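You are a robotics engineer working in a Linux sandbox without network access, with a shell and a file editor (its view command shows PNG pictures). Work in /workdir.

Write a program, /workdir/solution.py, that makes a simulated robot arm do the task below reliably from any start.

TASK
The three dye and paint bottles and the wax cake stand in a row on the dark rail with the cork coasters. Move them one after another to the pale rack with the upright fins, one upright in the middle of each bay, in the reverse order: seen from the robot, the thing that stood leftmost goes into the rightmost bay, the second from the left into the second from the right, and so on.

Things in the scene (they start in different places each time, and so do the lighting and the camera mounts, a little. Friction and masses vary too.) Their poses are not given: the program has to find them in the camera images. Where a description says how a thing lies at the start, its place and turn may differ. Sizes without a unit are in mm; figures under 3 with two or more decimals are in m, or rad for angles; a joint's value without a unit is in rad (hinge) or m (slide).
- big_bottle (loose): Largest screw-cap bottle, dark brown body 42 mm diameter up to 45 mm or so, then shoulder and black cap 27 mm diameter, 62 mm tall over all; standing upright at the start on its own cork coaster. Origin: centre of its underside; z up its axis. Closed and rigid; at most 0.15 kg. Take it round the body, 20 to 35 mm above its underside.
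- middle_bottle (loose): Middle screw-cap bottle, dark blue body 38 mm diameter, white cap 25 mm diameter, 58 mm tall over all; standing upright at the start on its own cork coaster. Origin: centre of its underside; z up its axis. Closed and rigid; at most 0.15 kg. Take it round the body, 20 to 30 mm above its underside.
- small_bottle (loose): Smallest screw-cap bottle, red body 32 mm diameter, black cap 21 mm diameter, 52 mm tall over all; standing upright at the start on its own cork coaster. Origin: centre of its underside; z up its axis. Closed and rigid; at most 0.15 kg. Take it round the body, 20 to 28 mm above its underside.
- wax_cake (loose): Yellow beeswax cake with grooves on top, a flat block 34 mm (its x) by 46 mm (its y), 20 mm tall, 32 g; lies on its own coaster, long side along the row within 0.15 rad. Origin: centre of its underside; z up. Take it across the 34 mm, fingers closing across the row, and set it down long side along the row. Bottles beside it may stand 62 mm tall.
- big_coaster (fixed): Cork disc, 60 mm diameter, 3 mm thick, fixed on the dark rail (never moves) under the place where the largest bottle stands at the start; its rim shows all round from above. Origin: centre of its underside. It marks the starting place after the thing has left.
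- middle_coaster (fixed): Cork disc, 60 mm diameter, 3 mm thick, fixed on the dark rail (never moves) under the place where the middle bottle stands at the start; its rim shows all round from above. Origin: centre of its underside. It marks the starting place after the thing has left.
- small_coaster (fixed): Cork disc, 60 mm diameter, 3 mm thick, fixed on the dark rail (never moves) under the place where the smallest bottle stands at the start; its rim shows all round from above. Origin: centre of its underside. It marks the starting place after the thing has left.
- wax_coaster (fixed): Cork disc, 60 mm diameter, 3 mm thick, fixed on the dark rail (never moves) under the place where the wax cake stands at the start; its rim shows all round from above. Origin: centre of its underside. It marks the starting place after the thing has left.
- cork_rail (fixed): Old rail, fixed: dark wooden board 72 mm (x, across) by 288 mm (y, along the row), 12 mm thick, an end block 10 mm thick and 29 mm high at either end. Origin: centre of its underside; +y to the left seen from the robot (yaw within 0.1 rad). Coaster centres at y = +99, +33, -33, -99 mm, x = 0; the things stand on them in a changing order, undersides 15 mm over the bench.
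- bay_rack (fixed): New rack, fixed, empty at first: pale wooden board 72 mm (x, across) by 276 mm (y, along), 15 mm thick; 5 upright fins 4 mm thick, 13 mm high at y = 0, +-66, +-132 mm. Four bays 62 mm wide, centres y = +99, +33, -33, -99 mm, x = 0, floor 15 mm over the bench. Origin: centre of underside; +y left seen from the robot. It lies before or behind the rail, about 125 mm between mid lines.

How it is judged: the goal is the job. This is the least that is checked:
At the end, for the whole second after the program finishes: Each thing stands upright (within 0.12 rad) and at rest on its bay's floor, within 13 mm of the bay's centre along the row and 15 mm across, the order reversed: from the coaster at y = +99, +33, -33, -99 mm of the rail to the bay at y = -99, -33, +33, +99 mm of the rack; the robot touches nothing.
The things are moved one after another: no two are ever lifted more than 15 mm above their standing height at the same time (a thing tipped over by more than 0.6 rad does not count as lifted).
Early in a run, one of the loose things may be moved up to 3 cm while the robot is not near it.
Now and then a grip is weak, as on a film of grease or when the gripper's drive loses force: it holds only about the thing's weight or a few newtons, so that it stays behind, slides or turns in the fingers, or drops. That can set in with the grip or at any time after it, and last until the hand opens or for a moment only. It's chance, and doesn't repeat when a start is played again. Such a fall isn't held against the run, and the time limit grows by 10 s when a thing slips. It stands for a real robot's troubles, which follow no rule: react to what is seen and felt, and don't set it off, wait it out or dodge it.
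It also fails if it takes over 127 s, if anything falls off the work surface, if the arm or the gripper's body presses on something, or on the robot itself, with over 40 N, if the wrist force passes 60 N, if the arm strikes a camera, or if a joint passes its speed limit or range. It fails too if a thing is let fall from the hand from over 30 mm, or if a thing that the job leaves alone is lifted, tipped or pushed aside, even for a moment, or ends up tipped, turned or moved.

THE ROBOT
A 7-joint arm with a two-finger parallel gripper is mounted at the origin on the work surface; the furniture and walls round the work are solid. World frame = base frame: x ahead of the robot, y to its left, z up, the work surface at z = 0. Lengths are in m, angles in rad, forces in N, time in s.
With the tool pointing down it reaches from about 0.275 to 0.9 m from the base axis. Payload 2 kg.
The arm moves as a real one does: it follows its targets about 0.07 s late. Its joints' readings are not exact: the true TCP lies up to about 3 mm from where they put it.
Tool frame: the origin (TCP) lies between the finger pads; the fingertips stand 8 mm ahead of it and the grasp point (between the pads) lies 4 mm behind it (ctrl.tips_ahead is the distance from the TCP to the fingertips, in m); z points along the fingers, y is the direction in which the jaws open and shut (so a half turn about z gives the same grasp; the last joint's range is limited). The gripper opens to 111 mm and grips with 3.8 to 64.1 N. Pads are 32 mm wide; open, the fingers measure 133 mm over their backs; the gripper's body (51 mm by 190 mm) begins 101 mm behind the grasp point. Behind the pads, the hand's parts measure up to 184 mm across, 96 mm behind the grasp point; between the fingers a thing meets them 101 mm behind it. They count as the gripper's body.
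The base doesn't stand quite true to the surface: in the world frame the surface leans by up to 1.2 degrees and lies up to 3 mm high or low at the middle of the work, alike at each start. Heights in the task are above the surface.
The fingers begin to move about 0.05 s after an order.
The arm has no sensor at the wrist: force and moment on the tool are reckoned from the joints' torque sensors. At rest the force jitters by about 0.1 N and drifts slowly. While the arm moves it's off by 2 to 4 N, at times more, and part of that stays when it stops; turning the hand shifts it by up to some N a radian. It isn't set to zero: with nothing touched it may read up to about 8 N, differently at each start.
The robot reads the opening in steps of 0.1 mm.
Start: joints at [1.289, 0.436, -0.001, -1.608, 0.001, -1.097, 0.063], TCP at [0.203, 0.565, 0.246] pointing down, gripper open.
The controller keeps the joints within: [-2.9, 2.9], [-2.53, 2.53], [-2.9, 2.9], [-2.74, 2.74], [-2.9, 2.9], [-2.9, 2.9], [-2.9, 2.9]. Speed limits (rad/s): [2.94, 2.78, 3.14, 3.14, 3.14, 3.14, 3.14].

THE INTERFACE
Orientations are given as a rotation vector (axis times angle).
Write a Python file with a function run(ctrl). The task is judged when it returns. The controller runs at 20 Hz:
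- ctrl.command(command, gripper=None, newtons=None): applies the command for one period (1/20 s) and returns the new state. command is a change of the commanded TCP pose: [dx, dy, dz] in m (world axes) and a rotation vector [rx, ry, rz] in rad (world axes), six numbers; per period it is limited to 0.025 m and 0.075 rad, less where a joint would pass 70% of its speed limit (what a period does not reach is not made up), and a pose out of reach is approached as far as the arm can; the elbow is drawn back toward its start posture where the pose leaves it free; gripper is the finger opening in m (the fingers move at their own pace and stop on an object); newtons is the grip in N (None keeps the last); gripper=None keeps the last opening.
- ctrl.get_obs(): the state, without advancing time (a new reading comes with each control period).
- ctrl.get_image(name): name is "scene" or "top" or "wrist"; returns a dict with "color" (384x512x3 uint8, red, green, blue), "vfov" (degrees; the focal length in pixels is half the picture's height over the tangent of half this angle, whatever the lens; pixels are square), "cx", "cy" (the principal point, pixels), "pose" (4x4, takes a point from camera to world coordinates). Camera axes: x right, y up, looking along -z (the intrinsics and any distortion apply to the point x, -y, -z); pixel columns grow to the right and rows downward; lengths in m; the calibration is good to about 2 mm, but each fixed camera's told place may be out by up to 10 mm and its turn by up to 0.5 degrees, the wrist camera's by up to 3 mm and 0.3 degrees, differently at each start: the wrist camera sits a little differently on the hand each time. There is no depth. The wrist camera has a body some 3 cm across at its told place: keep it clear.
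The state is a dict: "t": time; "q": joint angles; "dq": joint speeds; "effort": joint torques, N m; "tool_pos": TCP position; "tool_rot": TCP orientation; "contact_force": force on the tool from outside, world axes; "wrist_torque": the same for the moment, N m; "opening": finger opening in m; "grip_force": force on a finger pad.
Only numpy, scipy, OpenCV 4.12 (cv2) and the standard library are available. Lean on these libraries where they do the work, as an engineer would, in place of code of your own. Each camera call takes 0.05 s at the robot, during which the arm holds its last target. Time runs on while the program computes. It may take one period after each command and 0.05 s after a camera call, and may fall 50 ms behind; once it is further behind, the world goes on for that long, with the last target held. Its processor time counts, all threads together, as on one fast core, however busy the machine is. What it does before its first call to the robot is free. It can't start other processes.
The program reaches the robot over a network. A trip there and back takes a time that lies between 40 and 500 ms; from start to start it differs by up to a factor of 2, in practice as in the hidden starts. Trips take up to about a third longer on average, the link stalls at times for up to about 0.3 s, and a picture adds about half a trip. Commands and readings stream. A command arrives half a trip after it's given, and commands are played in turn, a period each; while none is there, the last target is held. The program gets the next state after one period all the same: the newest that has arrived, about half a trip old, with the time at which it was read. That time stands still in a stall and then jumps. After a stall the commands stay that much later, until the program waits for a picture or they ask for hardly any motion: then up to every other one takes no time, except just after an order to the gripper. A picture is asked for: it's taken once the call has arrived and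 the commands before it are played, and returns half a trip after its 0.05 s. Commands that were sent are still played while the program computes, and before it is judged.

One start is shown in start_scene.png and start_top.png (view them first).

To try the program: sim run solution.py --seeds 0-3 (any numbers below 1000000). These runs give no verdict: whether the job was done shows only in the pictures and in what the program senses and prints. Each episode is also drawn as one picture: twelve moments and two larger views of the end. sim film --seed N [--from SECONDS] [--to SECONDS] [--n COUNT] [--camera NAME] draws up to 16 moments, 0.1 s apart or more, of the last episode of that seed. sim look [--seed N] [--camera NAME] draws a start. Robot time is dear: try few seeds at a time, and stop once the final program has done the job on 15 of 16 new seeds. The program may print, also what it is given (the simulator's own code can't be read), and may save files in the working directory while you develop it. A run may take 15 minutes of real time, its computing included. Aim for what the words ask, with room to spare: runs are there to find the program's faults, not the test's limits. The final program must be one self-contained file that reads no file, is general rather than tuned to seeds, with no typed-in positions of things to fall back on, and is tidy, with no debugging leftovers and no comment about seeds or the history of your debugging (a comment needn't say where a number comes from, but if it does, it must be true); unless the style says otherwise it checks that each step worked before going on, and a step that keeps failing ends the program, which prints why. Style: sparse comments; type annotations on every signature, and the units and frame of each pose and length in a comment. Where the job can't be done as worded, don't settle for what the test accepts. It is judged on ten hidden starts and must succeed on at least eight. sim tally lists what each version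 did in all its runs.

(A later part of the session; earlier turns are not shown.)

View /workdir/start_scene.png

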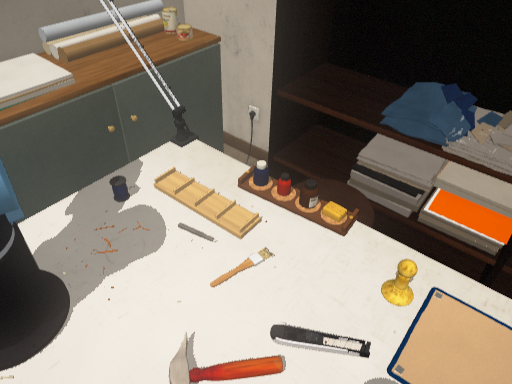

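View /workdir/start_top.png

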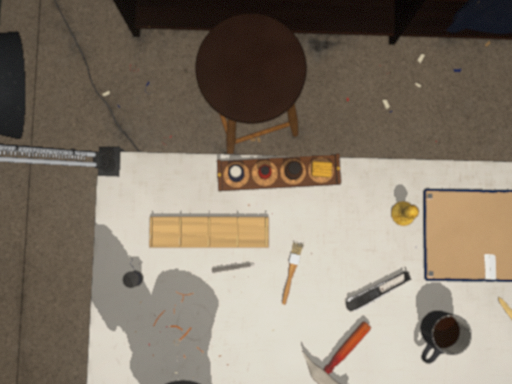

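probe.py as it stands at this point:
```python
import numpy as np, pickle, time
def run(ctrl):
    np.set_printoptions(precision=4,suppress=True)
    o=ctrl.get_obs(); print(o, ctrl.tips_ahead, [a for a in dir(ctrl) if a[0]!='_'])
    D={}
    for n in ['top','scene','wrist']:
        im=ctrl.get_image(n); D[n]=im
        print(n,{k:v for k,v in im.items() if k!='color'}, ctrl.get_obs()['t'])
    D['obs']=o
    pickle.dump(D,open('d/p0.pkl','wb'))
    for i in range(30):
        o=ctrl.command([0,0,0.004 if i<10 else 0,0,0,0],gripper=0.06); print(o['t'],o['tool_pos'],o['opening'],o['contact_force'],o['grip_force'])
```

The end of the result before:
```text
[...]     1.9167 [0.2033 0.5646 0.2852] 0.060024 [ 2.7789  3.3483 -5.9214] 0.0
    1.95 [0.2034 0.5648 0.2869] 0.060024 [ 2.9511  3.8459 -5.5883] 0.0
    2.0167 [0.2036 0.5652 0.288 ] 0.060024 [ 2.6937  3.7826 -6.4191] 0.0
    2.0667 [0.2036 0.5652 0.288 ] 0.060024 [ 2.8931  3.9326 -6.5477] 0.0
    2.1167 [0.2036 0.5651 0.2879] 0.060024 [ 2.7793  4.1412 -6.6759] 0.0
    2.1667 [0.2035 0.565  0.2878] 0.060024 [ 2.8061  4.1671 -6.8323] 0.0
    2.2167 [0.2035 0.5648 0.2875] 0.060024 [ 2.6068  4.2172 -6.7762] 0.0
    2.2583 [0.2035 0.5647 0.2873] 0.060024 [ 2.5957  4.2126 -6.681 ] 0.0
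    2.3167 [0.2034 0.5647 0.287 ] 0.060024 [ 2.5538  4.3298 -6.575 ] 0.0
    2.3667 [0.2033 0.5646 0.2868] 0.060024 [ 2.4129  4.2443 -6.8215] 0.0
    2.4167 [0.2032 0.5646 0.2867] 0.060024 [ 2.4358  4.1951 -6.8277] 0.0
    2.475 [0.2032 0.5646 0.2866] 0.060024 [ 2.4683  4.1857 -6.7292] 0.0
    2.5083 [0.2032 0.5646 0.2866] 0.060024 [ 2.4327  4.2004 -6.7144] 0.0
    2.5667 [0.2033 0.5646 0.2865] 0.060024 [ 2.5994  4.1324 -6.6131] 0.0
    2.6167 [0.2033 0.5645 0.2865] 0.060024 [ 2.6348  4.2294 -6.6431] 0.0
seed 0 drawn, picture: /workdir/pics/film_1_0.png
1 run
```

```bash
cd /workdir; cat > t.py <<'E'
import numpy as np,pickle,cv2
from scipy.spatial.transform import Rotation as R
np.set_printoptions(precision=4,suppress=True)
D=pickle.load(open('d/p0.pkl','rb'))
def ray(im,u,v):
    f=192/np.tan(np.radians(im['vfov']/2));P=im['pose']
    return P[:3,3],P[:3,:3]@np.array([(u-im['cx'])/f,-(v-im['cy'])/f,-1])
def at(im,u,v,z):
    o,d=ray(im,u,v);return o+d*(z-o[2])/d[2]
t,s=D['top'],D['scene']
for p in [(120,158),(107,370),(500,153),(262,173),(300,225),(420,207),(150,276),(460,325)]: print(p,at(t,*p,0))
o,a=ray(t,110,158);_,b=ray(t,0,152);n=np.cross(a,b)
for p in [(165,105),(130,55),(92,0)]:
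    o2,d=ray(s,*p);print(o2+d*((o-o2)@n)/(d@n))
for z in (.3,.4,.5,.6): print(at(t,45,90,z))
ob=D['obs'];T=np.eye(4);T[:3,:3]=R.from_rotvec(ob['tool_rot']).as_matrix();T[:3,3]=ob['tool_pos']
print(np.linalg.inv(T)@D['wrist']['pose'])
E
python3 t.py
```

View /workdir/pics/film_1_0.png

```text
(120, 158) [0.6084 0.2001 0.    ]
(107, 370) [0.1142 0.2218 0.    ]
(500, 153) [ 0.6182 -0.6966  0.    ]
(262, 173) [ 0.572  -0.1371  0.    ]
(300, 225) [ 0.4494 -0.2262  0.    ]
(420, 207) [ 0.4913 -0.507   0.    ]
(150, 276) [0.3304 0.1248 0.    ]
(460, 325) [ 0.219  -0.5938  0.    ]
[0.5952 0.194  0.0989]
[0.5861 0.2832 0.2213]
[0.5767 0.3711 0.3456]
[0.697  0.2623 0.3   ]
[0.6716 0.2218 0.4   ]
[0.6463 0.1813 0.5   ]
[0.6209 0.1409 0.6   ]
[[-0.0001  0.9724  0.2332  0.074 ]
 [ 1.      0.0003 -0.0006  0.0108]
 [-0.0006  0.2332 -0.9724 -0.1882]
 [ 0.      0.      0.      1.    ]]
```

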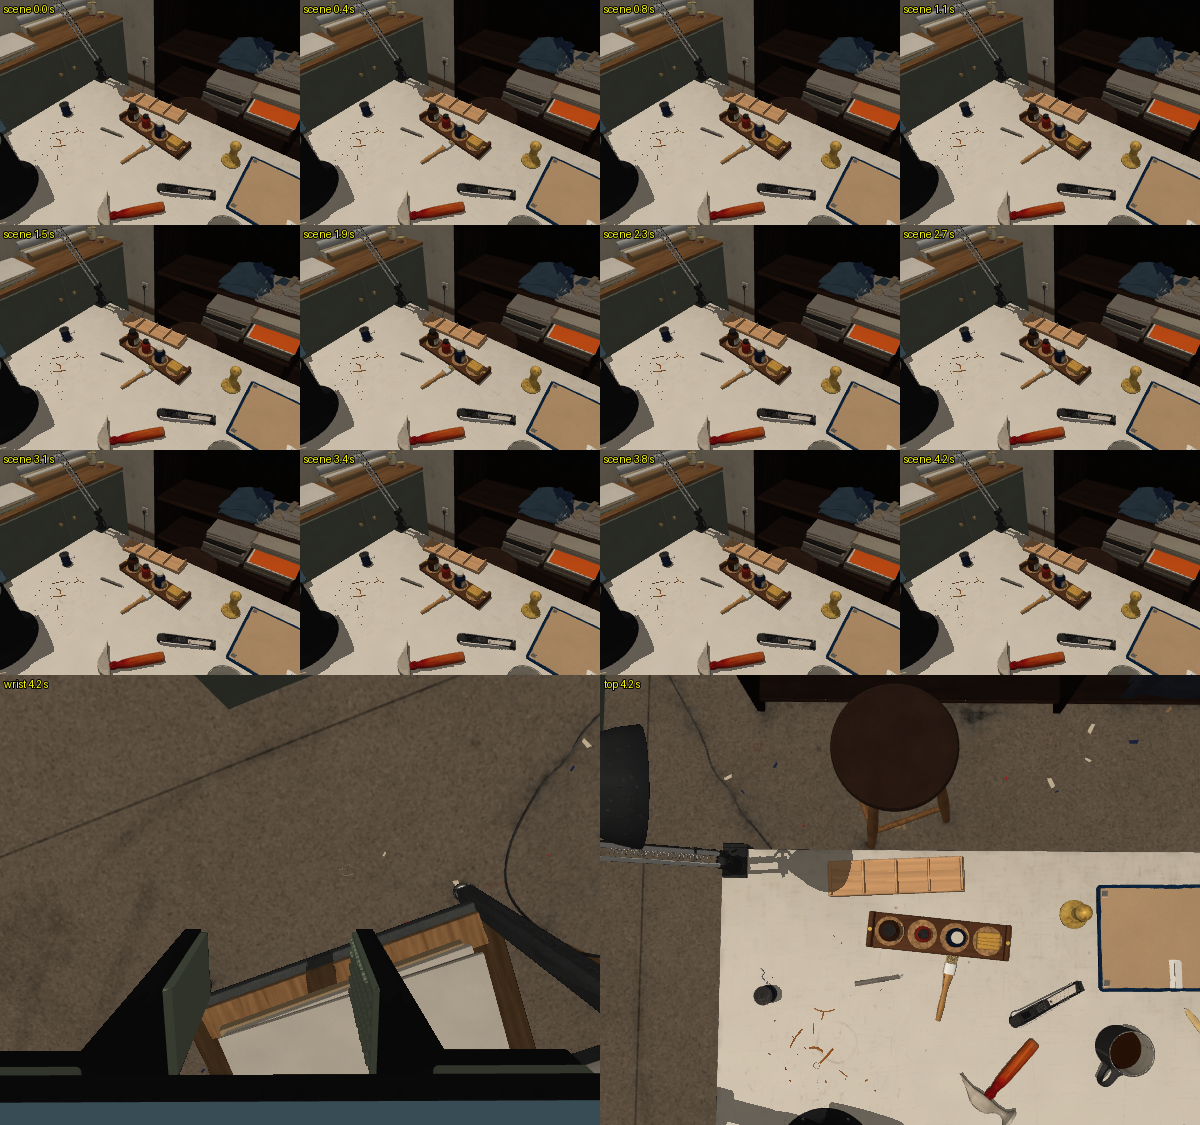

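```bash
cd /workdir; cat > base.py <<'E'
import numpy as np, cv2
from scipy.spatial.transform import Rotation as Rot
class View:
    def __init__(s,im):
        s.rgb=im['color'];s.f=192/np.tan(np.radians(im['vfov']/2));s.c=np.array([im['cx'],im['cy']]);s.R=im['pose'][:3,:3];s.o=im['pose'][:3,3]
    def project(s,p):
        q=(p-s.o)@s.R
        return s.c+s.f*q[...,:2]*[1,-1]/-q[...,2:]
    def sample(s,img,p):
        uv=s.project(p).astype(np.float32)
        return cv2.remap(img,uv[...,0],uv[...,1],cv2.INTER_LINEAR,borderMode=cv2.BORDER_REPLICATE)
def rz(a): return Rot.from_rotvec([0,0,a]).as_matrix()
def coarse(v):
    st=0.002
    gx,gy=np.meshgrid(np.arange(-.2,.2,st),np.arange(-.34,.34,st),indexing='ij')
    G=np.stack([gx,gy,0*gx],-1); C=np.array([.52,-.17,.015])
    img=v.rgb.astype(np.float32)+4
    o=v.sample(img,G+C).reshape(-1,3); l=o.sum(1)
    white=np.median(o[l>np.percentile(l,65)],axis=0)
    img=img/white
    warm=np.clip((img[...,0]-img[...,2])/(img[...,0]+img[...,2]),0,.3)/.3
    lum=np.log(img.mean(-1))
    tx,ty=np.meshgrid(np.arange(-24,25)*st,np.arange(-80,81)*st,indexing='ij')
    res={}
    rack=((abs(tx)<.036)&(abs(ty)<.138)).astype(np.float32)
    rail=((abs(tx)<.036)&(abs(ty)<.144)).astype(np.float32)
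    r=np.min([np.hypot(tx,ty-y) for y in (-.099,-.033,.033,.099)],axis=0)
    ring=((r>.022)&(r<.03)).astype(np.float32); wood=rail*(r>.032)
    out=[]
    def bal(a,b): return (a/a.sum()-b/b.sum()).astype(np.float32)
    for yaw in np.arange(-.14,.141,.02):
        P=G@rz(yaw).T+C
        w=v.sample(warm.astype(np.float32),P);L=v.sample(lum.astype(np.float32),P)
        m=lambda a,t:cv2.matchTemplate(a,t,cv2.TM_CCORR)
        out.append((yaw,P[24:-24,80:-80],m(w,bal(rail,1-rail))+m(L,bal(ring,wood)),m(w,bal(rack,1-rack))))
    S=np.array([o[2] for o in out]);P=np.array([o[1] for o in out]);K=np.array([o[3] for o in out])
    i=np.unravel_index(S.argmax(),S.shape);rl=(P[i],out[i[0]][0],S[i])
    d=abs(P[...,0]-P[i][0]);K[(d<.085)|(d>.17)]=-9
    j=np.unravel_index(K.argmax(),K.shape);return rl,(P[j],out[j[0]][0],K[j])
E
cat > t.py <<'E'
from base import *
import pickle,time
D=pickle.load(open('d/p0.pkl','rb'))
O=[]
for f in [f'pics/look_{i}.png' for i in range(1,13,2)]+['start_top.png']:
    im=dict(D['top']);b=cv2.imread(f);im['color']=b[...,::-1].copy();v=View(im);t=time.time();r=coarse(v);print(r,time.time()-t)
    for (p,y,_),h,c in zip(r,(.144,.138),((0,0,255),(0,255,0))):
        q=np.array([[.036,h,0],[.036,-h,0],[-.036,-h,0],[-.036,h,0]])@rz(y).T+p
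        cv2.polylines(b,[v.project(q).round().astype(np.int32)],True,c)
    O.append(b[100:300,100:420])
O.append(O[0]*0)
cv2.imwrite('m1.png',np.vstack([np.hstack(O[:4]),np.hstack(O[4:])]))
E
python3 t.py
```

View /workdir/m1.png

```text
((array([ 0.44833972, -0.22311124,  0.015     ]), np.float64(-0.1), np.float32(1.2788522)), (array([ 0.57067875, -0.13594615,  0.015     ]), np.float64(0.040000000000000036), np.float32(0.8656258))) 0.15945887565612793
((array([ 0.58405962, -0.10729143,  0.015     ]), np.float64(0.10000000000000003), np.float32(1.4489806)), (array([ 0.464, -0.028,  0.015]), np.float64(0.0), np.float32(0.91932523))) 0.14611434936523438
((array([ 0.46901062, -0.18496941,  0.015     ]), np.float64(-0.06), np.float32(1.1846445)), (array([ 0.5951085 , -0.12041458,  0.015     ]), np.float64(-0.06), np.float32(0.85024744))) 0.1444416046142578
((array([ 0.59098593, -0.21859009,  0.015     ]), np.float64(0.020000000000000018), np.float32(1.1679099)), (array([ 0.46485552, -0.2207847 ,  0.015     ]), np.float64(-0.06), np.float32(0.84465575))) 0.12660765647888184
((array([ 0.44218273, -0.13126406,  0.015     ]), np.float64(-0.06), np.float32(1.2395258)), (array([ 0.54486057, -0.14897734,  0.015     ]), np.float64(-0.039999999999999994), np.float32(0.8505489))) 0.11928796768188477
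((array([ 0.57726845, -0.20715272,  0.015     ]), np.float64(-0.01999999999999999), np.float32(1.217874)), (array([ 0.4602846, -0.0889687,  0.015    ]), np.float64(-0.08), np.float32(0.85163206))) 0.12708830833435059
((array([ 0.57238614, -0.17486748,  0.015     ]), np.float64(0.060000000000000026), np.float32(1.0335634)), (array([ 0.434, -0.014,  0.015]), np.float64(0.0), np.float32(0.7587205))) 0.12376618385314941
```

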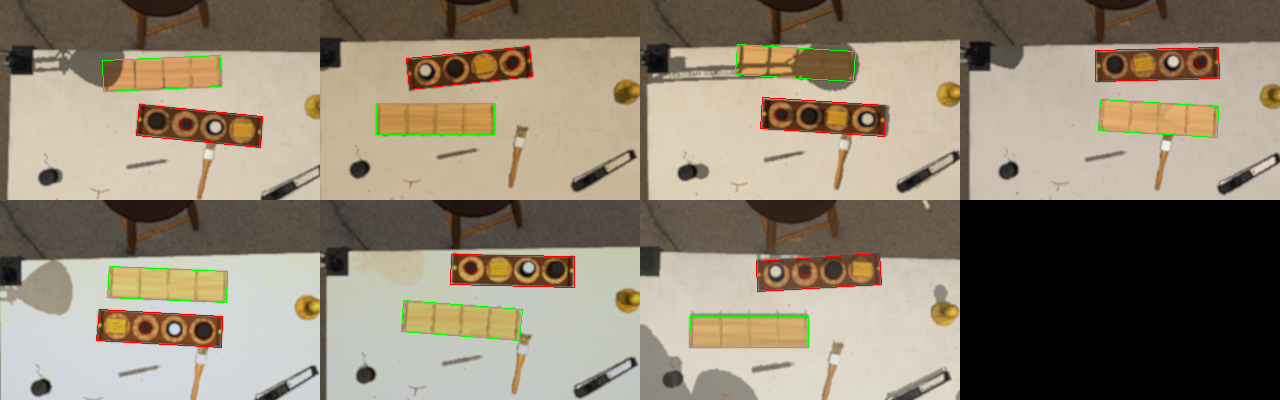

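```bash
cd /workdir; cat base.py > probe.py; cat >> probe.py <<'E'
import pickle,os
def down(yaw): return Rot.from_matrix(rz(yaw)@np.diag([1,-1,-1.]))
def run(ctrl):
    np.set_printoptions(precision=4,suppress=True)
    o=ctrl.get_obs(); S={'p':o['tool_pos'].copy(),'r':Rot.from_rotvec(o['tool_rot'])}
    def move(p,r,v=.3):
        d=np.array(p)-S['p'];w=(r*S['r'].inv()).as_rotvec()
        n=int(max(np.linalg.norm(d)/v,np.linalg.norm(w)/.85,.5)*20)+1
        s=(1-np.cos(np.linspace(0,np.pi,n+1)))/2
        for k in np.diff(s): o=ctrl.command(np.r_[d*k,w*k])
        S['p']=np.array(p);S['r']=r
        for k in range(4): o=ctrl.command(np.zeros(6))
    L=[]
    def snap(n):
        im=ctrl.get_image(n);o=ctrl.get_obs();L.append((n,im,o));print(n,o['t'],o['tool_pos']-S['p'],o['q'],o['contact_force']);return im
    rl,rk=coarse(View(snap('top')));snap('scene')
    c=(rl[0]+rk[0])/2
    move([c[0],c[1],.22],down(0));snap('wrist')
    move([c[0],c[1],.22],down(-np.pi/2));snap('wrist');snap('top');snap('scene')
    for b in (rl,rk):
        for y in (.099,0,-.099):
            move(b[0]+rz(b[1])@[0,y+.03,.12],down(b[1]-np.pi/2));snap('wrist')
    n=len([f for f in os.listdir('d') if f[0]=='w'])
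    pickle.dump(L,open(f'd/w{n}.pkl','wb'))
E
for s in 0 2 5; do sim run probe.py --seeds $s; done
python3 -c "
import pickle,cv2,numpy as np
for n in range(3):
    L=[l[1]['color'][...,::-1] for l in pickle.load(open(f'd/w{n}.pkl','rb'))][2:]
    L=L[:3]+L[4:]
    cv2.imwrite(f'm{n}.png',np.vstack([np.hstack(L[i:i+3]) for i in (0,3,6)]))
"
```

View /workdir/m0.png

View /workdir/m1.png

View /workdir/m2.png

```text
seed 0: ran (16.41 s, 0.15 s of it while the program computed)
  peaks (forces smoothed over 0.04 s; joint_speed as a share of its limit): {'wrist_N': 2.32, 'joint_speed': 0.39}
  printed:
    top 0.2667 [0. 0. 0.] [ 1.2894  0.4363 -0.0011 -1.6082  0.0007 -1.0971  0.063 ] [ 2.1691  2.8923 -4.926 ]
    scene 0.85 [0. 0. 0.] [ 1.2894  0.4363 -0.0011 -1.6082  0.0007 -1.0971  0.063 ] [ 2.1636  2.9158 -4.8679]
    wrist 4.175 [0.0003 0.0012 0.0006] [-0.0104  0.4514 -0.353  -1.7182  0.181  -1.0035 -0.4303] [ 7.3745 -2.5816 -5.6975]
    wrist 6.6333 [ 0.0001 -0.0002  0.0005] [ 0.0526  0.486  -0.4534 -1.6967  0.2449 -1.0144  1.0862] [  1.8    -11.3769  -5.6408]
    top 7.0583 [-0.      0.0001  0.    ] [ 0.0548  0.4874 -0.455  -1.6967  0.2449 -1.0144  1.0863] [  1.6772 -11.1315  -5.852 ]
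    scene 7.45 [-0.0001  0.     -0.    ] [ 0.0549  0.4876 -0.4552 -1.6967  0.2449 -1.0144  1.0863] [  1.797  -11.1811  -5.7538]
    wrist 8.6083 [ 0.0012 -0.0018  0.0008] [ 0.1673  0.4744 -0.3845 -1.9592  0.254  -0.7519  1.3089] [  0.3354 -11.8951  -4.6991]
    wrist 9.8 [0.001  0.0023 0.0001] [-0.0891  0.4787 -0.3095 -1.9293  0.2053 -0.7642  1.1512] [  0.2833 -13.3734  -5.7105]
    wrist 10.9667 [0.0011 0.0016 0.0003] [-0.3326  0.5117 -0.2409 -1.8504  0.1648 -0.7983  1.0083] [  0.5348 -11.7786  -4.563 ]
    wrist 12.65 [-0.     -0.0022  0.    ] [ 0.1369  0.5315 -0.1198 -1.7862  0.0818 -0.8288  1.5126] [  1.9004 -10.7077  -5.2986]
    wrist 13.8167 [ 0.0007  0.0019 -0.0002] [-0.0474  0.5463 -0.096  -1.7549  0.0674 -0.8439  1.353 ] [  1.7898 -12.0181  -5.416 ]
    wrist 14.9833 [0.0009 0.002  0.0001] [-0.2306  0.5823 -0.0684 -1.6819  0.0495 -0.8791  1.2078] [  2.2049 -12.1164  -5.8352]
seed 0 drawn, picture: /workdir/pics/film_2_0.png
1 run
seed 2: ran (15.51 s, 0.17 s of it while the program computed)
  peaks (forces smoothed over 0.04 s; joint_speed as a share of its limit): {'wrist_N': 2.57, 'joint_speed': 0.39}
  printed:
    top 0.2417 [0. 0. 0.] [ 1.2894  0.4363 -0.0011 -1.6082  0.0007 -1.0971  0.063 ] [-0.1099 -0.7374 -4.4875]
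    scene 0.7583 [0. 0. 0.] [ 1.2894  0.4363 -0.0011 -1.6082  0.0007 -1.0971  0.063 ] [-0.2    -0.7647 -4.4773]
    wrist 3.9667 [0.0003 0.0012 0.0006] [ 0.0141  0.4537 -0.3479 -1.7133  0.1792 -1.0054 -0.3994] [-2.0921 -3.0777 -3.0264]
    wrist 6.3667 [ 0.0001 -0.0002  0.0005] [ 0.0778  0.4885 -0.4496 -1.6915  0.2439 -1.0164  1.1164] [-3.5425 -0.6459 -3.8134]
    top 6.7 [0.     0.0001 0.0002] [ 0.0798  0.4895 -0.451  -1.6915  0.2438 -1.0164  1.1165] [-3.502 -0.282 -4.221]
    scene 7.0333 [-0.0001  0.     -0.    ] [ 0.0801  0.4901 -0.4513 -1.6915  0.2438 -1.0164  1.1165] [-3.4336 -0.1299 -4.1648]
    wrist 8.15 [ 0.0012 -0.0021  0.0007] [ 0.2221  0.4675 -0.3805 -1.9696  0.2489 -0.747   1.3498] [-3.4785 -0.0761 -4.0246]
    wrist 9.25 [0.0008 0.002  0.    ] [-0.0341  0.4683 -0.3092 -1.9472  0.2028 -0.756   1.1864] [-3.4975 -0.8906 -5.0452]
    wrist 10.325 [0.001  0.0017 0.0002] [-0.2797  0.4984 -0.2438 -1.8751  0.1647 -0.7874  1.0357] [-3.4408 -0.6903 -5.216 ]
    wrist 11.9 [-0.0002 -0.002   0.0003] [ 0.1478  0.5784 -0.1405 -1.7033  0.1003 -0.8669  1.6389] [-2.9659  0.0669 -4.3554]
    wrist 13.0083 [ 0.0007  0.0022 -0.    ] [-0.0314  0.5714 -0.112  -1.711   0.0806 -0.8637  1.4889] [-4.244  -0.9515 -4.1118]
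    wrist 14.1 [ 0.001   0.0018 -0.0004] [-0.2161  0.588  -0.0842 -1.6754  0.0613 -0.881   1.3422] [-3.1177 -0.2443 -5.5188]
seed 2 drawn, picture: /workdir/pics/film_3_2.png
1 run
seed 5: ran (14.64 s, 0.17 s of it while the program computed)
  peaks (forces smoothed over 0.04 s; joint_speed as a share of its limit): {'wrist_N': 2.52, 'joint_speed': 0.39}
  printed:
    top 0.1917 [0. 0. 0.] [ 1.2894  0.4363 -0.0011 -1.6082  0.0007 -1.0971  0.063 ] [ 0.3051 -3.3015 -0.8177]
    scene 0.6167 [0. 0. 0.] [ 1.2894  0.4363 -0.0011 -1.6082  0.0007 -1.0971  0.063 ] [ 0.1107 -3.2868 -0.8522]
    wrist 3.6833 [0.0002 0.0015 0.0003] [ 0.023   0.4413 -0.3594 -1.7361  0.1808 -0.9973 -0.4058] [ 3.4128 -5.266  -1.5669]
    wrist 6.0583 [ 0.0001 -0.0001  0.0005] [ 0.0856  0.4751 -0.4589 -1.7149  0.2437 -1.0074  1.1111] [  4.8542 -10.0526  -1.1627]
    top 6.3083 [ 0.     -0.      0.0005] [ 0.087   0.4755 -0.4601 -1.7149  0.2436 -1.0074  1.1113] [  4.7967 -10.0758  -1.3089]
    scene 6.5583 [-0.      0.0001 -0.    ] [ 0.0878  0.4766 -0.4606 -1.7149  0.2436 -1.0074  1.1113] [ 4.7401 -9.9535 -0.9823]
    wrist 7.575 [ 0.0009 -0.0013  0.0029] [ 0.1099  0.6068 -0.3197 -1.6964  0.2377 -0.8716  1.3233] [ 3.0027 -8.7212 -1.4313]
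    wrist 8.5917 [ 0.0008  0.0024 -0.0002] [-0.1083  0.614  -0.2376 -1.6649  0.1778 -0.8848  1.2099] [ 4.1197 -8.3524 -0.7887]
    wrist 9.6083 [0.0011 0.0021 0.0002] [-0.3147  0.6433 -0.166  -1.5877  0.1261 -0.9212  1.1029] [ 3.3773 -9.4937  0.2486]
    wrist 11.2167 [ 0.0002 -0.0019  0.0005] [ 0.2776  0.3986 -0.1808 -2.0305  0.1058 -0.7205  1.7057] [ 3.7702 -9.2878 -0.7902]
    wrist 12.25 [ 0.0002  0.0017 -0.0004] [ 0.068   0.3927 -0.177  -2.0427  0.1034 -0.7152  1.4931] [ 3.6968 -9.219  -0.9433]
    wrist 13.275 [ 0.0011  0.0015 -0.0001] [-0.1565  0.4126 -0.165  -2.0056  0.0993 -0.7308  1.285 ] [  3.5826 -10.1575  -1.2685]
seed 5 drawn, picture: /workdir/pics/film_4_5.png
1 run
```

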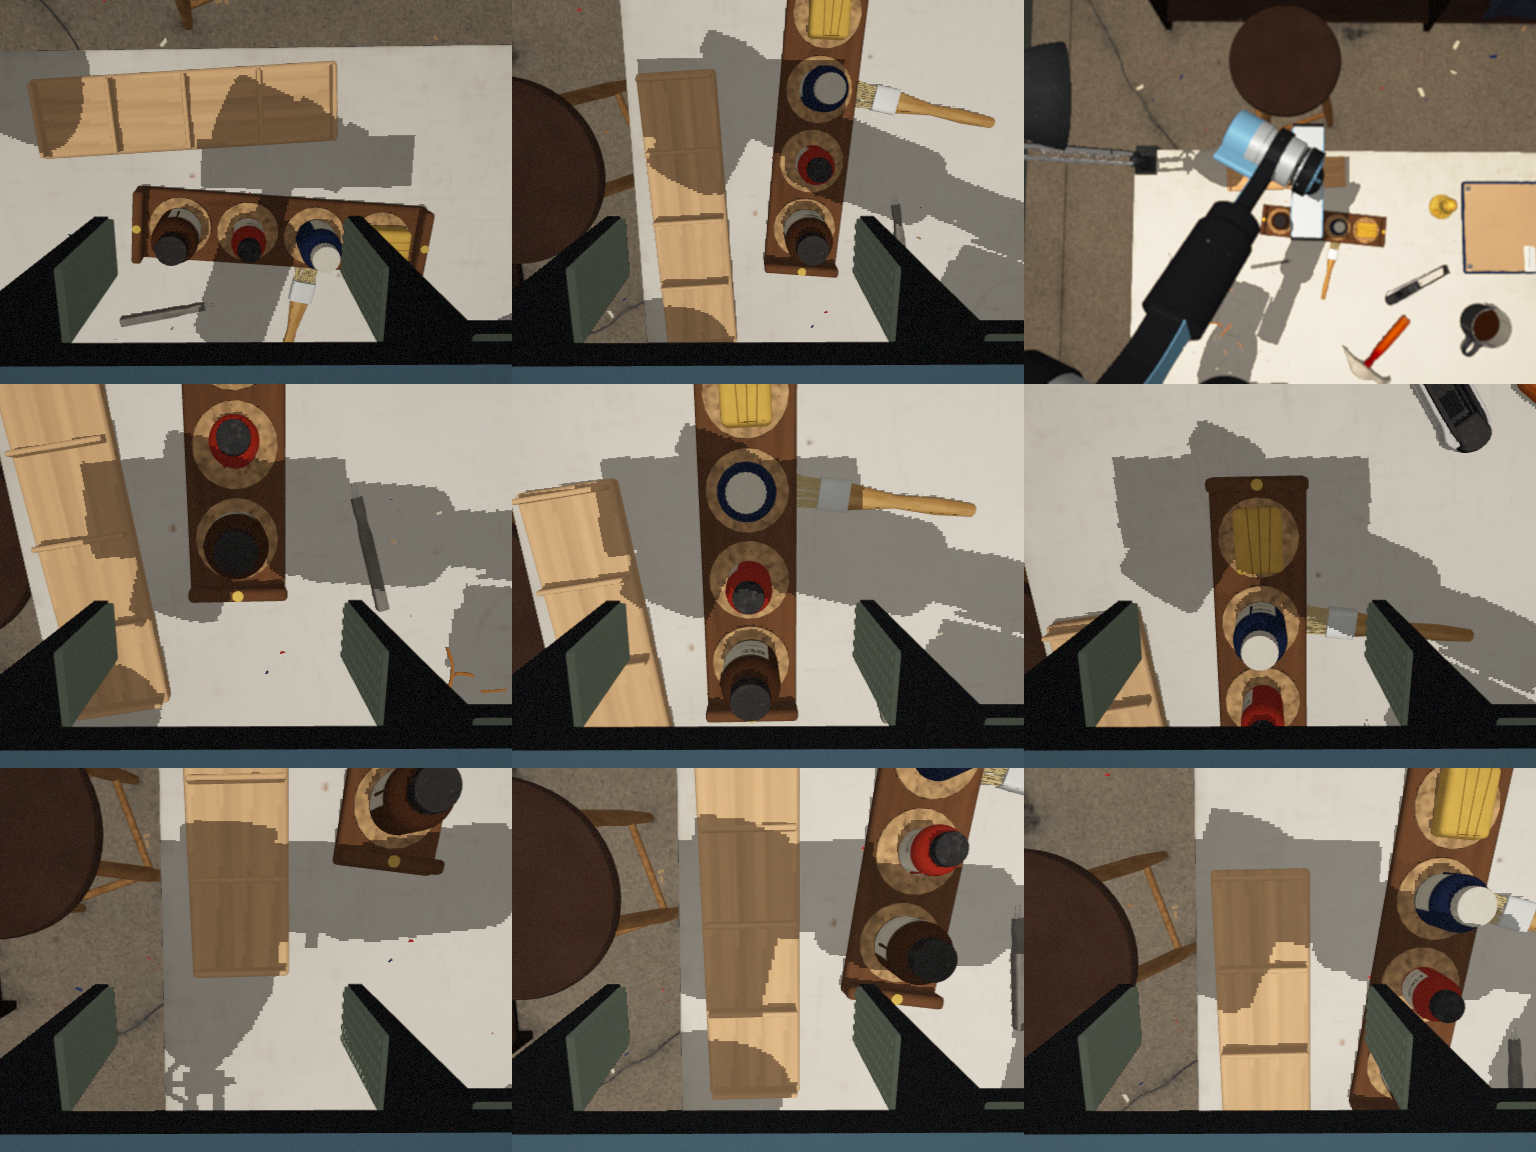

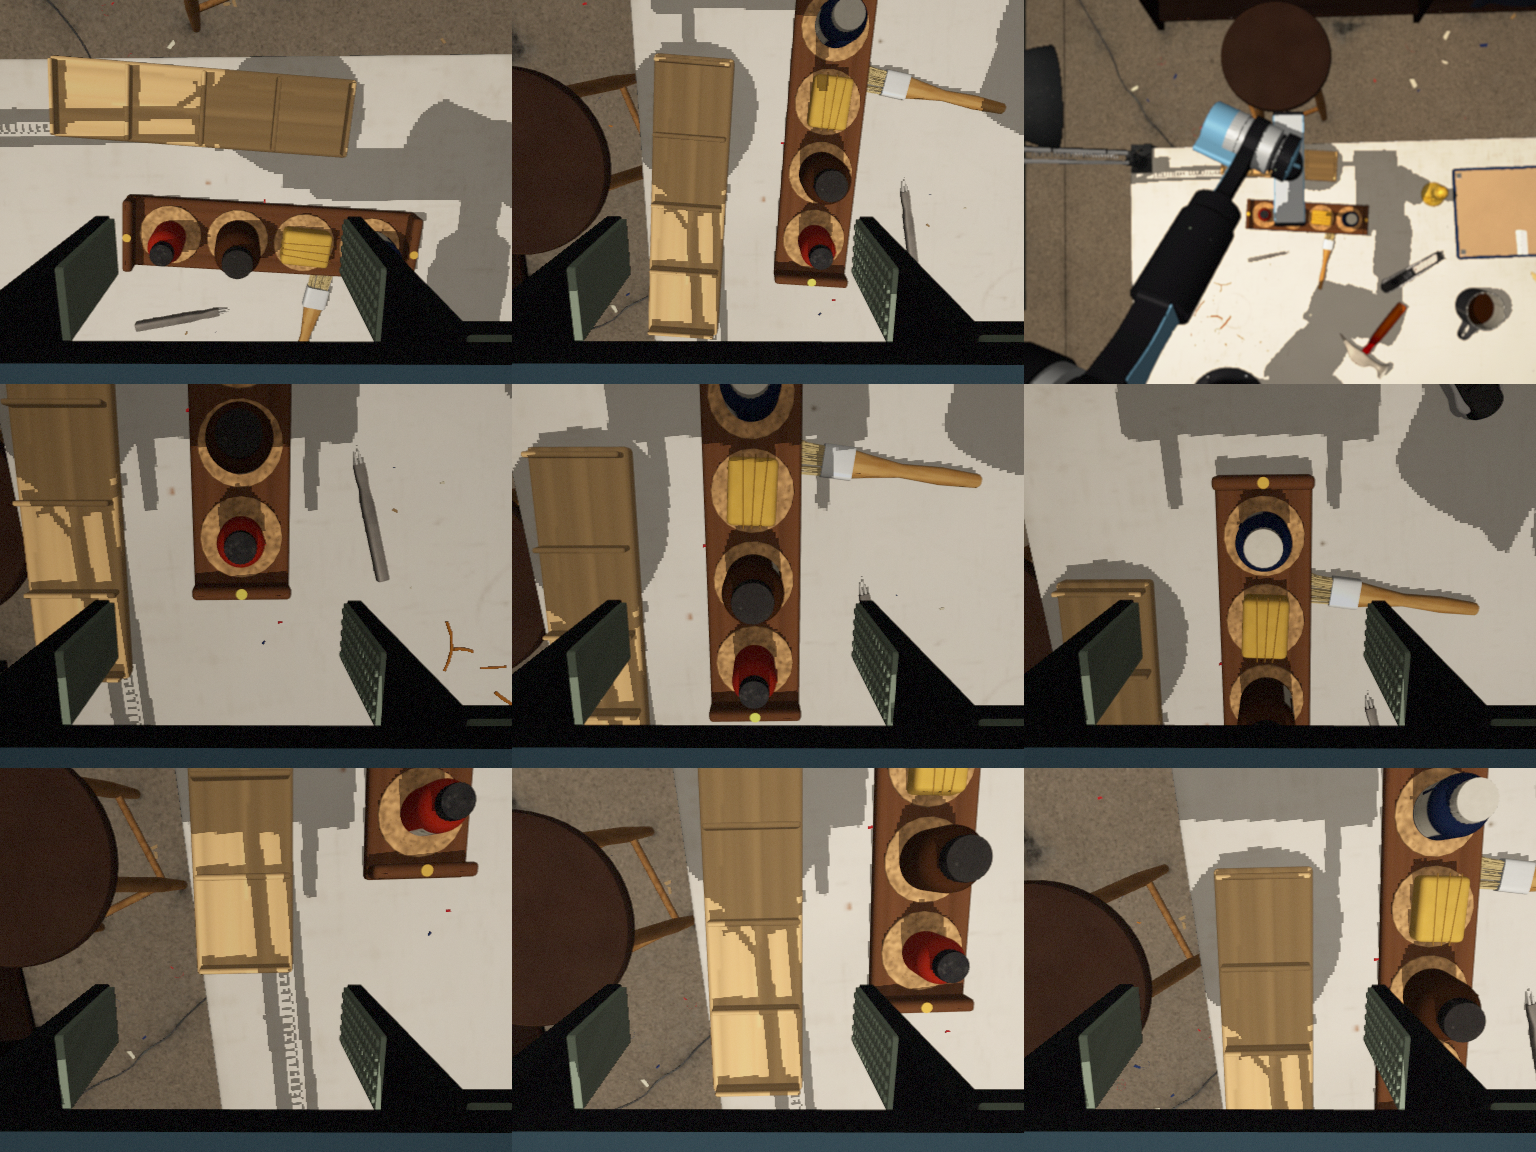

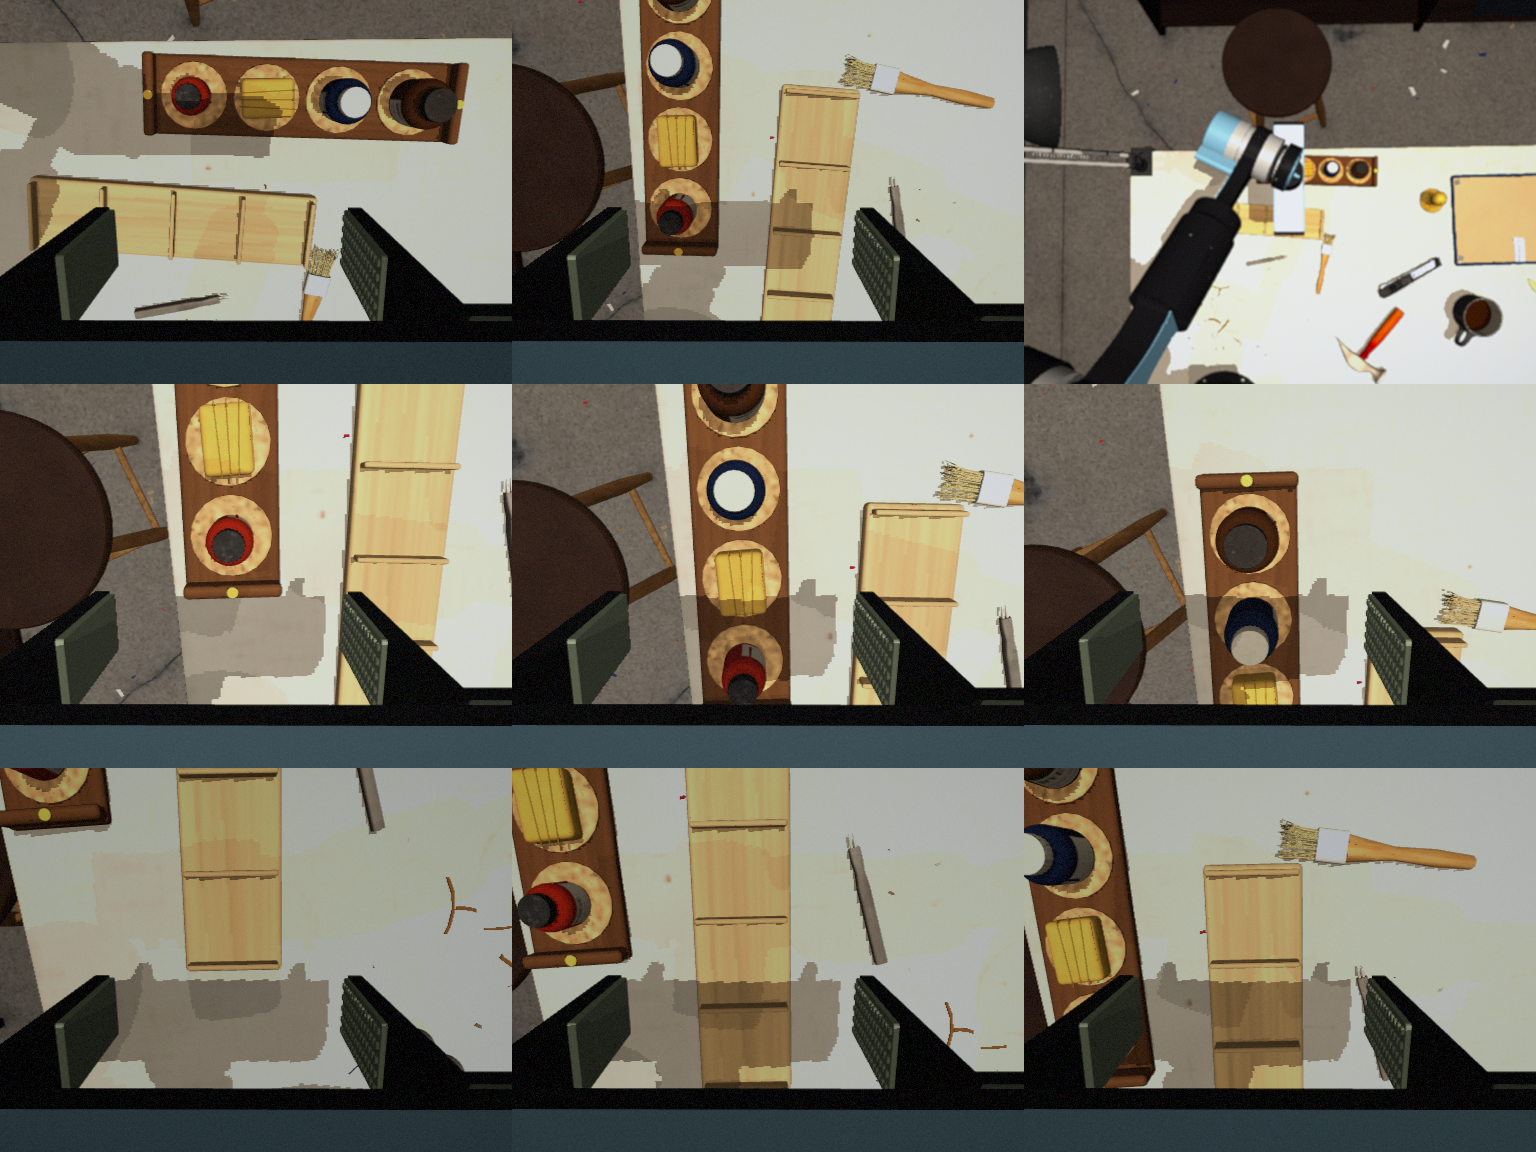

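```bash
cd /workdir; cat > t.py <<'E'
import cv2,numpy as np
np.set_printoptions(precision=2,suppress=True)
pts={0:dict(rack=[(70,120),(150,110),(280,110),(240,930),(240,790),(750,1050)],cork=[(205,465),(715,660),(1230,540),(900,830),(1405,900)],wood=[(200,490),(715,530),(720,700),(900,890)],wax=[(740,405),(1255,540),(1470,800),(830,15)],red=[(748,570),(215,440),(920,850),(1415,985),(1260,700)],blue=[(722,492),(1240,630),(1445,895)],brown=[(748,672),(900,950),(400,805),(210,540)],black=[(235,555),(750,700),(435,790),(932,958),(236,436)],white=[(747,492),(1260,652),(1475,905)],bench=[(400,500),(400,680)],floor=[(130,1060),(570,850)]),
1:dict(rack=[(90,90),(250,110),(240,830),(240,920)],cork=[(210,540),(215,410),(722,490)],wood=[(200,490),(200,395),(712,540)],wax=[(752,490),(1262,630),(1440,905)],red=[(755,662),(430,810),(925,955),(165,230)],blue=[(1262,520),(1450,810),(750,412)],brown=[(925,860),(1435,995),(755,570),(240,410)],black=[(240,440),(752,602),(965,855)],white=[(1262,548),(1475,800)],bench=[(400,500),(330,410)]),
2:dict(rack=[(140,215),(410,510),(230,830),(750,1040),(910,550)],cork=[(198,535),(705,490),(715,660),(1220,630)],wood=[(190,490),(700,535),(1215,670)],wax=[(228,440),(742,570),(742,605),(1075,945),(545,805)],red=[(228,522),(565,905),(735,660)],blue=[(735,465),(1250,615),(1065,855)],brown=[(1247,515),(410,95)],black=[(1245,545),(228,547),(537,910)],white=[(735,492),(1250,645)],bench=[(320,450),(250,640)])}
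for k in pts[0]:
  for n in pts:
    M=cv2.imread(f'm{n}.png')[...,::-1].astype(np.float32)
    for x,y in pts[n].get(k,[]):
        T=M[y//384*384:y//384*384+384,x//512*512:x//512*512+512].reshape(-1,3)
        l=T.min(1);w=np.median(T[l>np.percentile(l,85)],0)
        p=M[y-2:y+3,x-2:x+3].reshape(-1,3);c=p.mean(0)/w+.02
        print(k,n,p.mean(0).round(),p.std(0).round(),w,np.log([c[0]/c[1],c[1]/c[2],c.max()]))
E
python3 t.py
```

```text
rack 0 [105.  81.  55.] [3. 3. 3.] [191. 185. 172.] [ 0.22  0.3  -0.56]
rack 0 [186. 150. 106.] [2. 2. 2.] [191. 185. 172.] [ 0.18  0.27 -0.  ]
rack 0 [110.  85.  58.] [2. 2. 3.] [191. 185. 172.] [ 0.22  0.29 -0.52]
rack 0 [120.  93.  65.] [1. 2. 2.] [205. 199. 186.] [ 0.22  0.28 -0.5 ]
rack 0 [199. 163. 116.] [3. 3. 3.] [205. 199. 186.] [ 0.17  0.26 -0.01]
rack 0 [132. 103.  73.] [2. 2. 2.] [219. 212. 199.] [ 0.2   0.28 -0.47]
rack 1 [209. 179. 120.] [1. 1. 2.] [203. 194. 179.] [0.11 0.31 0.05]
rack 1 [125.  98.  61.] [3. 2. 3.] [203. 194. 179.] [ 0.2   0.37 -0.45]
rack 1 [140. 110.  70.] [30. 27. 18.] [200. 191. 176.] [ 0.19  0.35 -0.33]
rack 1 [209. 172. 115.] [1. 1. 1.] [200. 191. 176.] [0.14 0.31 0.06]
rack 2 [190. 172. 114.] [1. 3. 2.] [188. 192. 184.] [0.12 0.36 0.03]
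rack 2 [214. 200. 138.] [1. 2. 3.] [212. 216. 207.] [0.09 0.32 0.03]
rack 2 [166. 143.  91.] [1. 1. 2.] [164. 168. 163.] [0.17 0.41 0.03]
rack 2 [121.  94.  57.] [2. 2. 3.] [175. 179. 173.] [ 0.27  0.44 -0.34]
rack 2 [215. 182. 123.] [1. 1. 2.] [212. 216. 208.] [0.18 0.35 0.03]
cork 0 [82. 62. 40.] [5. 4. 3.] [202. 195. 183.] [ 0.23  0.34 -0.85]
cork 0 [167. 129.  85.] [16. 15. 11.] [213. 207. 194.] [ 0.22  0.33 -0.22]
cork 0 [90. 67. 43.] [4. 4. 3.] [201. 194. 182.] [ 0.24  0.35 -0.76]
cork 0 [173. 137.  93.] [32. 27. 19.] [219. 212. 199.] [ 0.2   0.32 -0.21]
cork 0 [101.  77.  51.] [5. 4. 4.] [218. 211. 199.] [ 0.23  0.33 -0.73]
cork 1 [165. 123.  75.] [5. 5. 4.] [180. 171. 157.] [ 0.24  0.4  -0.06]
cork 1 [61. 42. 22.] [22. 18. 11.] [180. 171. 157.] [ 0.31  0.48 -1.02]
cork 1 [169. 126.  78.] [4. 4. 3.] [196. 187. 173.] [ 0.24  0.39 -0.13]
cork 2 [196. 151.  94.] [14. 13.  9.] [212. 216. 207.] [ 0.27  0.42 -0.06]
cork 2 [150. 118.  80.] [74. 56. 26.] [212. 216. 208.] [ 0.25  0.34 -0.32]
cork 2 [138. 102.  61.] [11.  9.  6.] [212. 216. 208.] [ 0.31  0.45 -0.4 ]
cork 2 [140. 104.  63.] [8. 7. 5.] [213. 216. 208.] [ 0.3   0.45 -0.39]
wood 0 [44. 28. 17.] [3. 4. 7.] [202. 195. 183.] [ 0.39  0.36 -1.44]
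wood 0 [53. 33. 21.] [2. 3. 4.] [213. 207. 194.] [ 0.4   0.32 -1.31]
wood 0 [60. 37. 25.] [15. 10.  7.] [213. 207. 194.] [ 0.41  0.3  -1.2 ]
wood 0 [88. 65. 44.] [15. 13.  9.] [219. 212. 199.] [ 0.25  0.32 -0.87]
wood 1 [82. 47. 25.] [2. 3. 5.] [180. 171. 157.] [ 0.48  0.49 -0.74]
wood 1 [40. 22. 12.] [3. 5. 7.] [180. 171. 157.] [ 0.49  0.41 -1.42]
wood 1 [96. 57. 31.] [2. 2. 3.] [196. 187. 173.] [ 0.45  0.48 -0.68]
wood 2 [119.  73.  40.] [2. 2. 3.] [212. 216. 207.] [ 0.49  0.51 -0.54]
wood 2 [114.  70.  40.] [2. 2. 3.] [212. 216. 208.] [ 0.49  0.49 -0.58]
wood 2 [72. 43. 23.] [4. 4. 6.] [213. 216. 208.] [ 0.5   0.51 -1.03]
wax 0 [202. 164.  73.] [1. 1. 2.] [213. 207. 194.] [ 0.18  0.72 -0.03]
wax 0 [112.  85.  36.] [2. 2. 3.] [201. 194. 182.] [ 0.23  0.76 -0.55]
wax 0 [203. 164.  74.] [11. 12.  6.] [218. 211. 199.] [ 0.17  0.72 -0.05]
wax 0 [186. 148.  64.] [14. 15.  8.] [203. 197. 184.] [ 0.2   0.74 -0.07]
wax 1 [171. 131.  52.] [16. 16.  9.] [196. 187. 173.] [ 0.21  0.81 -0.11]
wax 1 [180. 140.  55.] [1. 1. 2.] [189. 180. 165.] [ 0.2   0.82 -0.03]
wax 1 [213. 172.  73.] [1. 1. 3.] [222. 213. 198.] [ 0.17  0.75 -0.02]
wax 2 [203. 174.  72.] [13. 19. 11.] [212. 216. 207.] [ 0.17  0.81 -0.02]
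wax 2 [204. 168.  69.] [15. 19. 10.] [212. 216. 208.] [ 0.21  0.82 -0.02]
wax 2 [134.  99.  37.] [9. 8. 5.] [212. 216. 208.] [ 0.31  0.88 -0.43]
wax 2 [171. 147.  56.] [13. 17.  9.] [177. 181. 175.] [ 0.17  0.9  -0.02]
wax 2 [170. 148.  56.] [7. 8. 4.] [175. 179. 173.] [ 0.16  0.9  -0.01]
red 0 [88. 21. 15.] [2. 4. 5.] [213. 207. 194.] [ 1.27  0.24 -0.83]
red 0 [99. 35. 26.] [37.  6. 11.] [202. 195. 183.] [ 0.95  0.21 -0.67]
red 0 [143.  37.  23.] [6. 4. 5.] [219. 212. 199.] [ 1.25  0.36 -0.4 ]
red 0 [108.  86.  75.] [16. 31. 28.] [218. 211. 199.] [ 0.18  0.07 -0.67]
red 0 [77. 18. 13.] [2. 5. 6.] [201. 194. 182.] [ 1.28  0.19 -0.91]
red 1 [67. 12.  8.] [4. 7. 5.] [196. 187. 173.] [ 1.45  0.23 -1.02]
red 1 [117.  22.  12.] [18.  7.  6.] [200. 191. 176.] [ 1.48  0.47 -0.5 ]
red 1 [123.  28.  16.] [8. 5. 7.] [222. 213. 197.] [ 1.34  0.39 -0.56]
red 1 [78. 17. 10.] [13.  7.  6.] [203. 194. 179.] [ 1.35  0.3  -0.9 ]
red 2 [151.  33.  18.] [9. 3. 5.] [212. 216. 207.] [ 1.44  0.47 -0.31]
red 2 [118.  22.  10.] [7. 5. 5.] [175. 179. 173.] [ 1.57  0.64 -0.36]
red 2 [73. 13.  8.] [8. 5. 5.] [212. 216. 208.] [ 1.53  0.33 -1.01]
blue 0 [16. 22. 34.] [10.  9.  5.] [213. 207. 194.] [-0.3  -0.44 -1.63]
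blue 0 [16. 24. 43.] [5. 3. 3.] [201. 194. 182.] [-0.34 -0.58 -1.37]
blue 0 [24. 32. 56.] [4. 3. 2.] [218. 211. 199.] [-0.28 -0.56 -1.21]
blue 1 [ 6.  8. 21.] [5. 5. 3.] [189. 180. 165.] [-0.19 -0.84 -1.9 ]
blue 1 [62. 62. 67.] [39. 32. 18.] [222. 213. 198.] [-0.05 -0.14 -1.02]
blue 1 [ 7. 10. 15.] [6. 6. 6.] [196. 187. 173.] [-0.33 -0.38 -2.22]
blue 2 [21. 30. 53.] [6. 3. 3.] [212. 216. 208.] [-0.28 -0.56 -1.28]
blue 2 [13. 17. 30.] [6. 5. 5.] [213. 216. 208.] [-0.17 -0.53 -1.79]
blue 2 [13. 19. 35.] [6. 6. 4.] [177. 181. 175.] [-0.26 -0.59 -1.51]
brown 0 [38. 22. 13.] [3. 5. 6.] [213. 207. 194.] [ 0.46  0.35 -1.61]
brown 0 [42. 25. 15.] [3. 5. 5.] [219. 212. 199.] [ 0.45  0.33 -1.54]
brown 0 [60. 33. 20.] [2. 3. 4.] [205. 199. 186.] [ 0.5   0.4  -1.17]
brown 0 [34. 20. 11.] [3. 4. 5.] [202. 195. 183.] [ 0.45  0.42 -1.67]
brown 1 [56. 31. 15.] [4. 4. 7.] [222. 213. 197.] [ 0.5   0.54 -1.31]
brown 1 [41. 22. 11.] [5. 5. 6.] [222. 213. 198.] [ 0.49  0.48 -1.59]
brown 1 [28. 15.  8.] [4. 7. 6.] [196. 187. 173.] [ 0.52  0.38 -1.8 ]
brown 1 [16. 14. 11.] [6. 6. 6.] [180. 171. 157.] [ 0.08  0.1  -2.19]
brown 2 [67. 34. 15.] [5. 4. 7.] [213. 216. 208.] [ 0.63  0.64 -1.1 ]
brown 2 [43. 19.  9.] [6. 6. 5.] [188. 192. 184.] [ 0.74  0.56 -1.4 ]
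black 0 [25. 24. 22.] [4. 4. 4.] [202. 195. 183.] [ 0.    0.   -1.95]
black 0 [49. 45. 43.] [3. 3. 4.] [213. 207. 194.] [ 0.05 -0.   -1.39]
black 0 [46. 42. 40.] [2. 2. 2.] [205. 199. 186.] [ 0.04 -0.02 -1.42]
black 0 [29. 28. 26.] [3. 3. 4.] [219. 212. 199.] [ 0.01  0.01 -1.89]
black 0 [50. 48. 46.] [5. 4. 4.] [202. 195. 183.] [ 0.02 -0.03 -1.3 ]
black 1 [18. 16. 15.] [4. 4. 4.] [180. 171. 157.] [ 0.02 -0.02 -2.13]
black 1 [43. 39. 36.] [3. 3. 3.] [196. 187. 173.] [ 0.05  0.01 -1.43]
black 1 [49. 44. 40.] [3. 3. 3.] [222. 213. 197.] [ 0.05  0.01 -1.43]
black 2 [56. 51. 45.] [2. 3. 3.] [213. 216. 208.] [ 0.11  0.09 -1.26]
black 2 [58. 54. 50.] [3. 3. 2.] [212. 216. 207.] [ 0.08  0.03 -1.22]
black 2 [43. 40. 36.] [5. 5. 5.] [175. 179. 173.] [ 0.1   0.06 -1.32]
white 0 [126. 120. 109.] [1. 1. 2.] [213. 207. 194.] [ 0.02  0.04 -0.49]
white 0 [200. 193. 177.] [1. 1. 1.] [201. 194. 182.] [-0.    0.03  0.02]
white 0 [214. 206. 190.] [1. 2. 2.] [218. 211. 199.] [0.   0.02 0.  ]
white 1 [187. 177. 159.] [1. 2. 2.] [189. 180. 165.] [0.   0.02 0.01]
white 1 [212. 202. 184.] [2. 1. 2.] [222. 213. 198.] [ 0.01  0.02 -0.02]
white 2 [214. 218. 202.] [1. 1. 1.] [212. 216. 208.] [0.   0.04 0.03]
white 2 [169. 157. 136.] [1. 1. 1.] [213. 216. 208.] [ 0.08  0.1  -0.21]
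bench 0 [120. 115. 106.] [1. 1. 2.] [202. 195. 183.] [ 0.01  0.02 -0.49]
bench 0 [12. 11. 13.] [6. 6. 4.] [202. 195. 183.] [ 0.02 -0.17 -2.41]
bench 1 [177. 169. 154.] [1. 1. 1.] [180. 171. 157.] [-0.    0.01  0.01]
bench 1 [101.  95.  85.] [1. 2. 2.] [180. 171. 157.] [ 0.01  0.02 -0.54]
bench 2 [213. 217. 209.] [1. 1. 1.] [212. 216. 207.] [ 0.   -0.    0.03]
bench 2 [163. 151. 132.] [1. 1. 2.] [212. 216. 207.] [ 0.09  0.09 -0.24]
floor 0 [114. 101.  83.] [4. 4. 4.] [205. 199. 186.] [ 0.09  0.12 -0.55]
floor 0 [57. 39. 30.] [3. 3. 3.] [219. 212. 199.] [ 0.32  0.17 -1.27]
```

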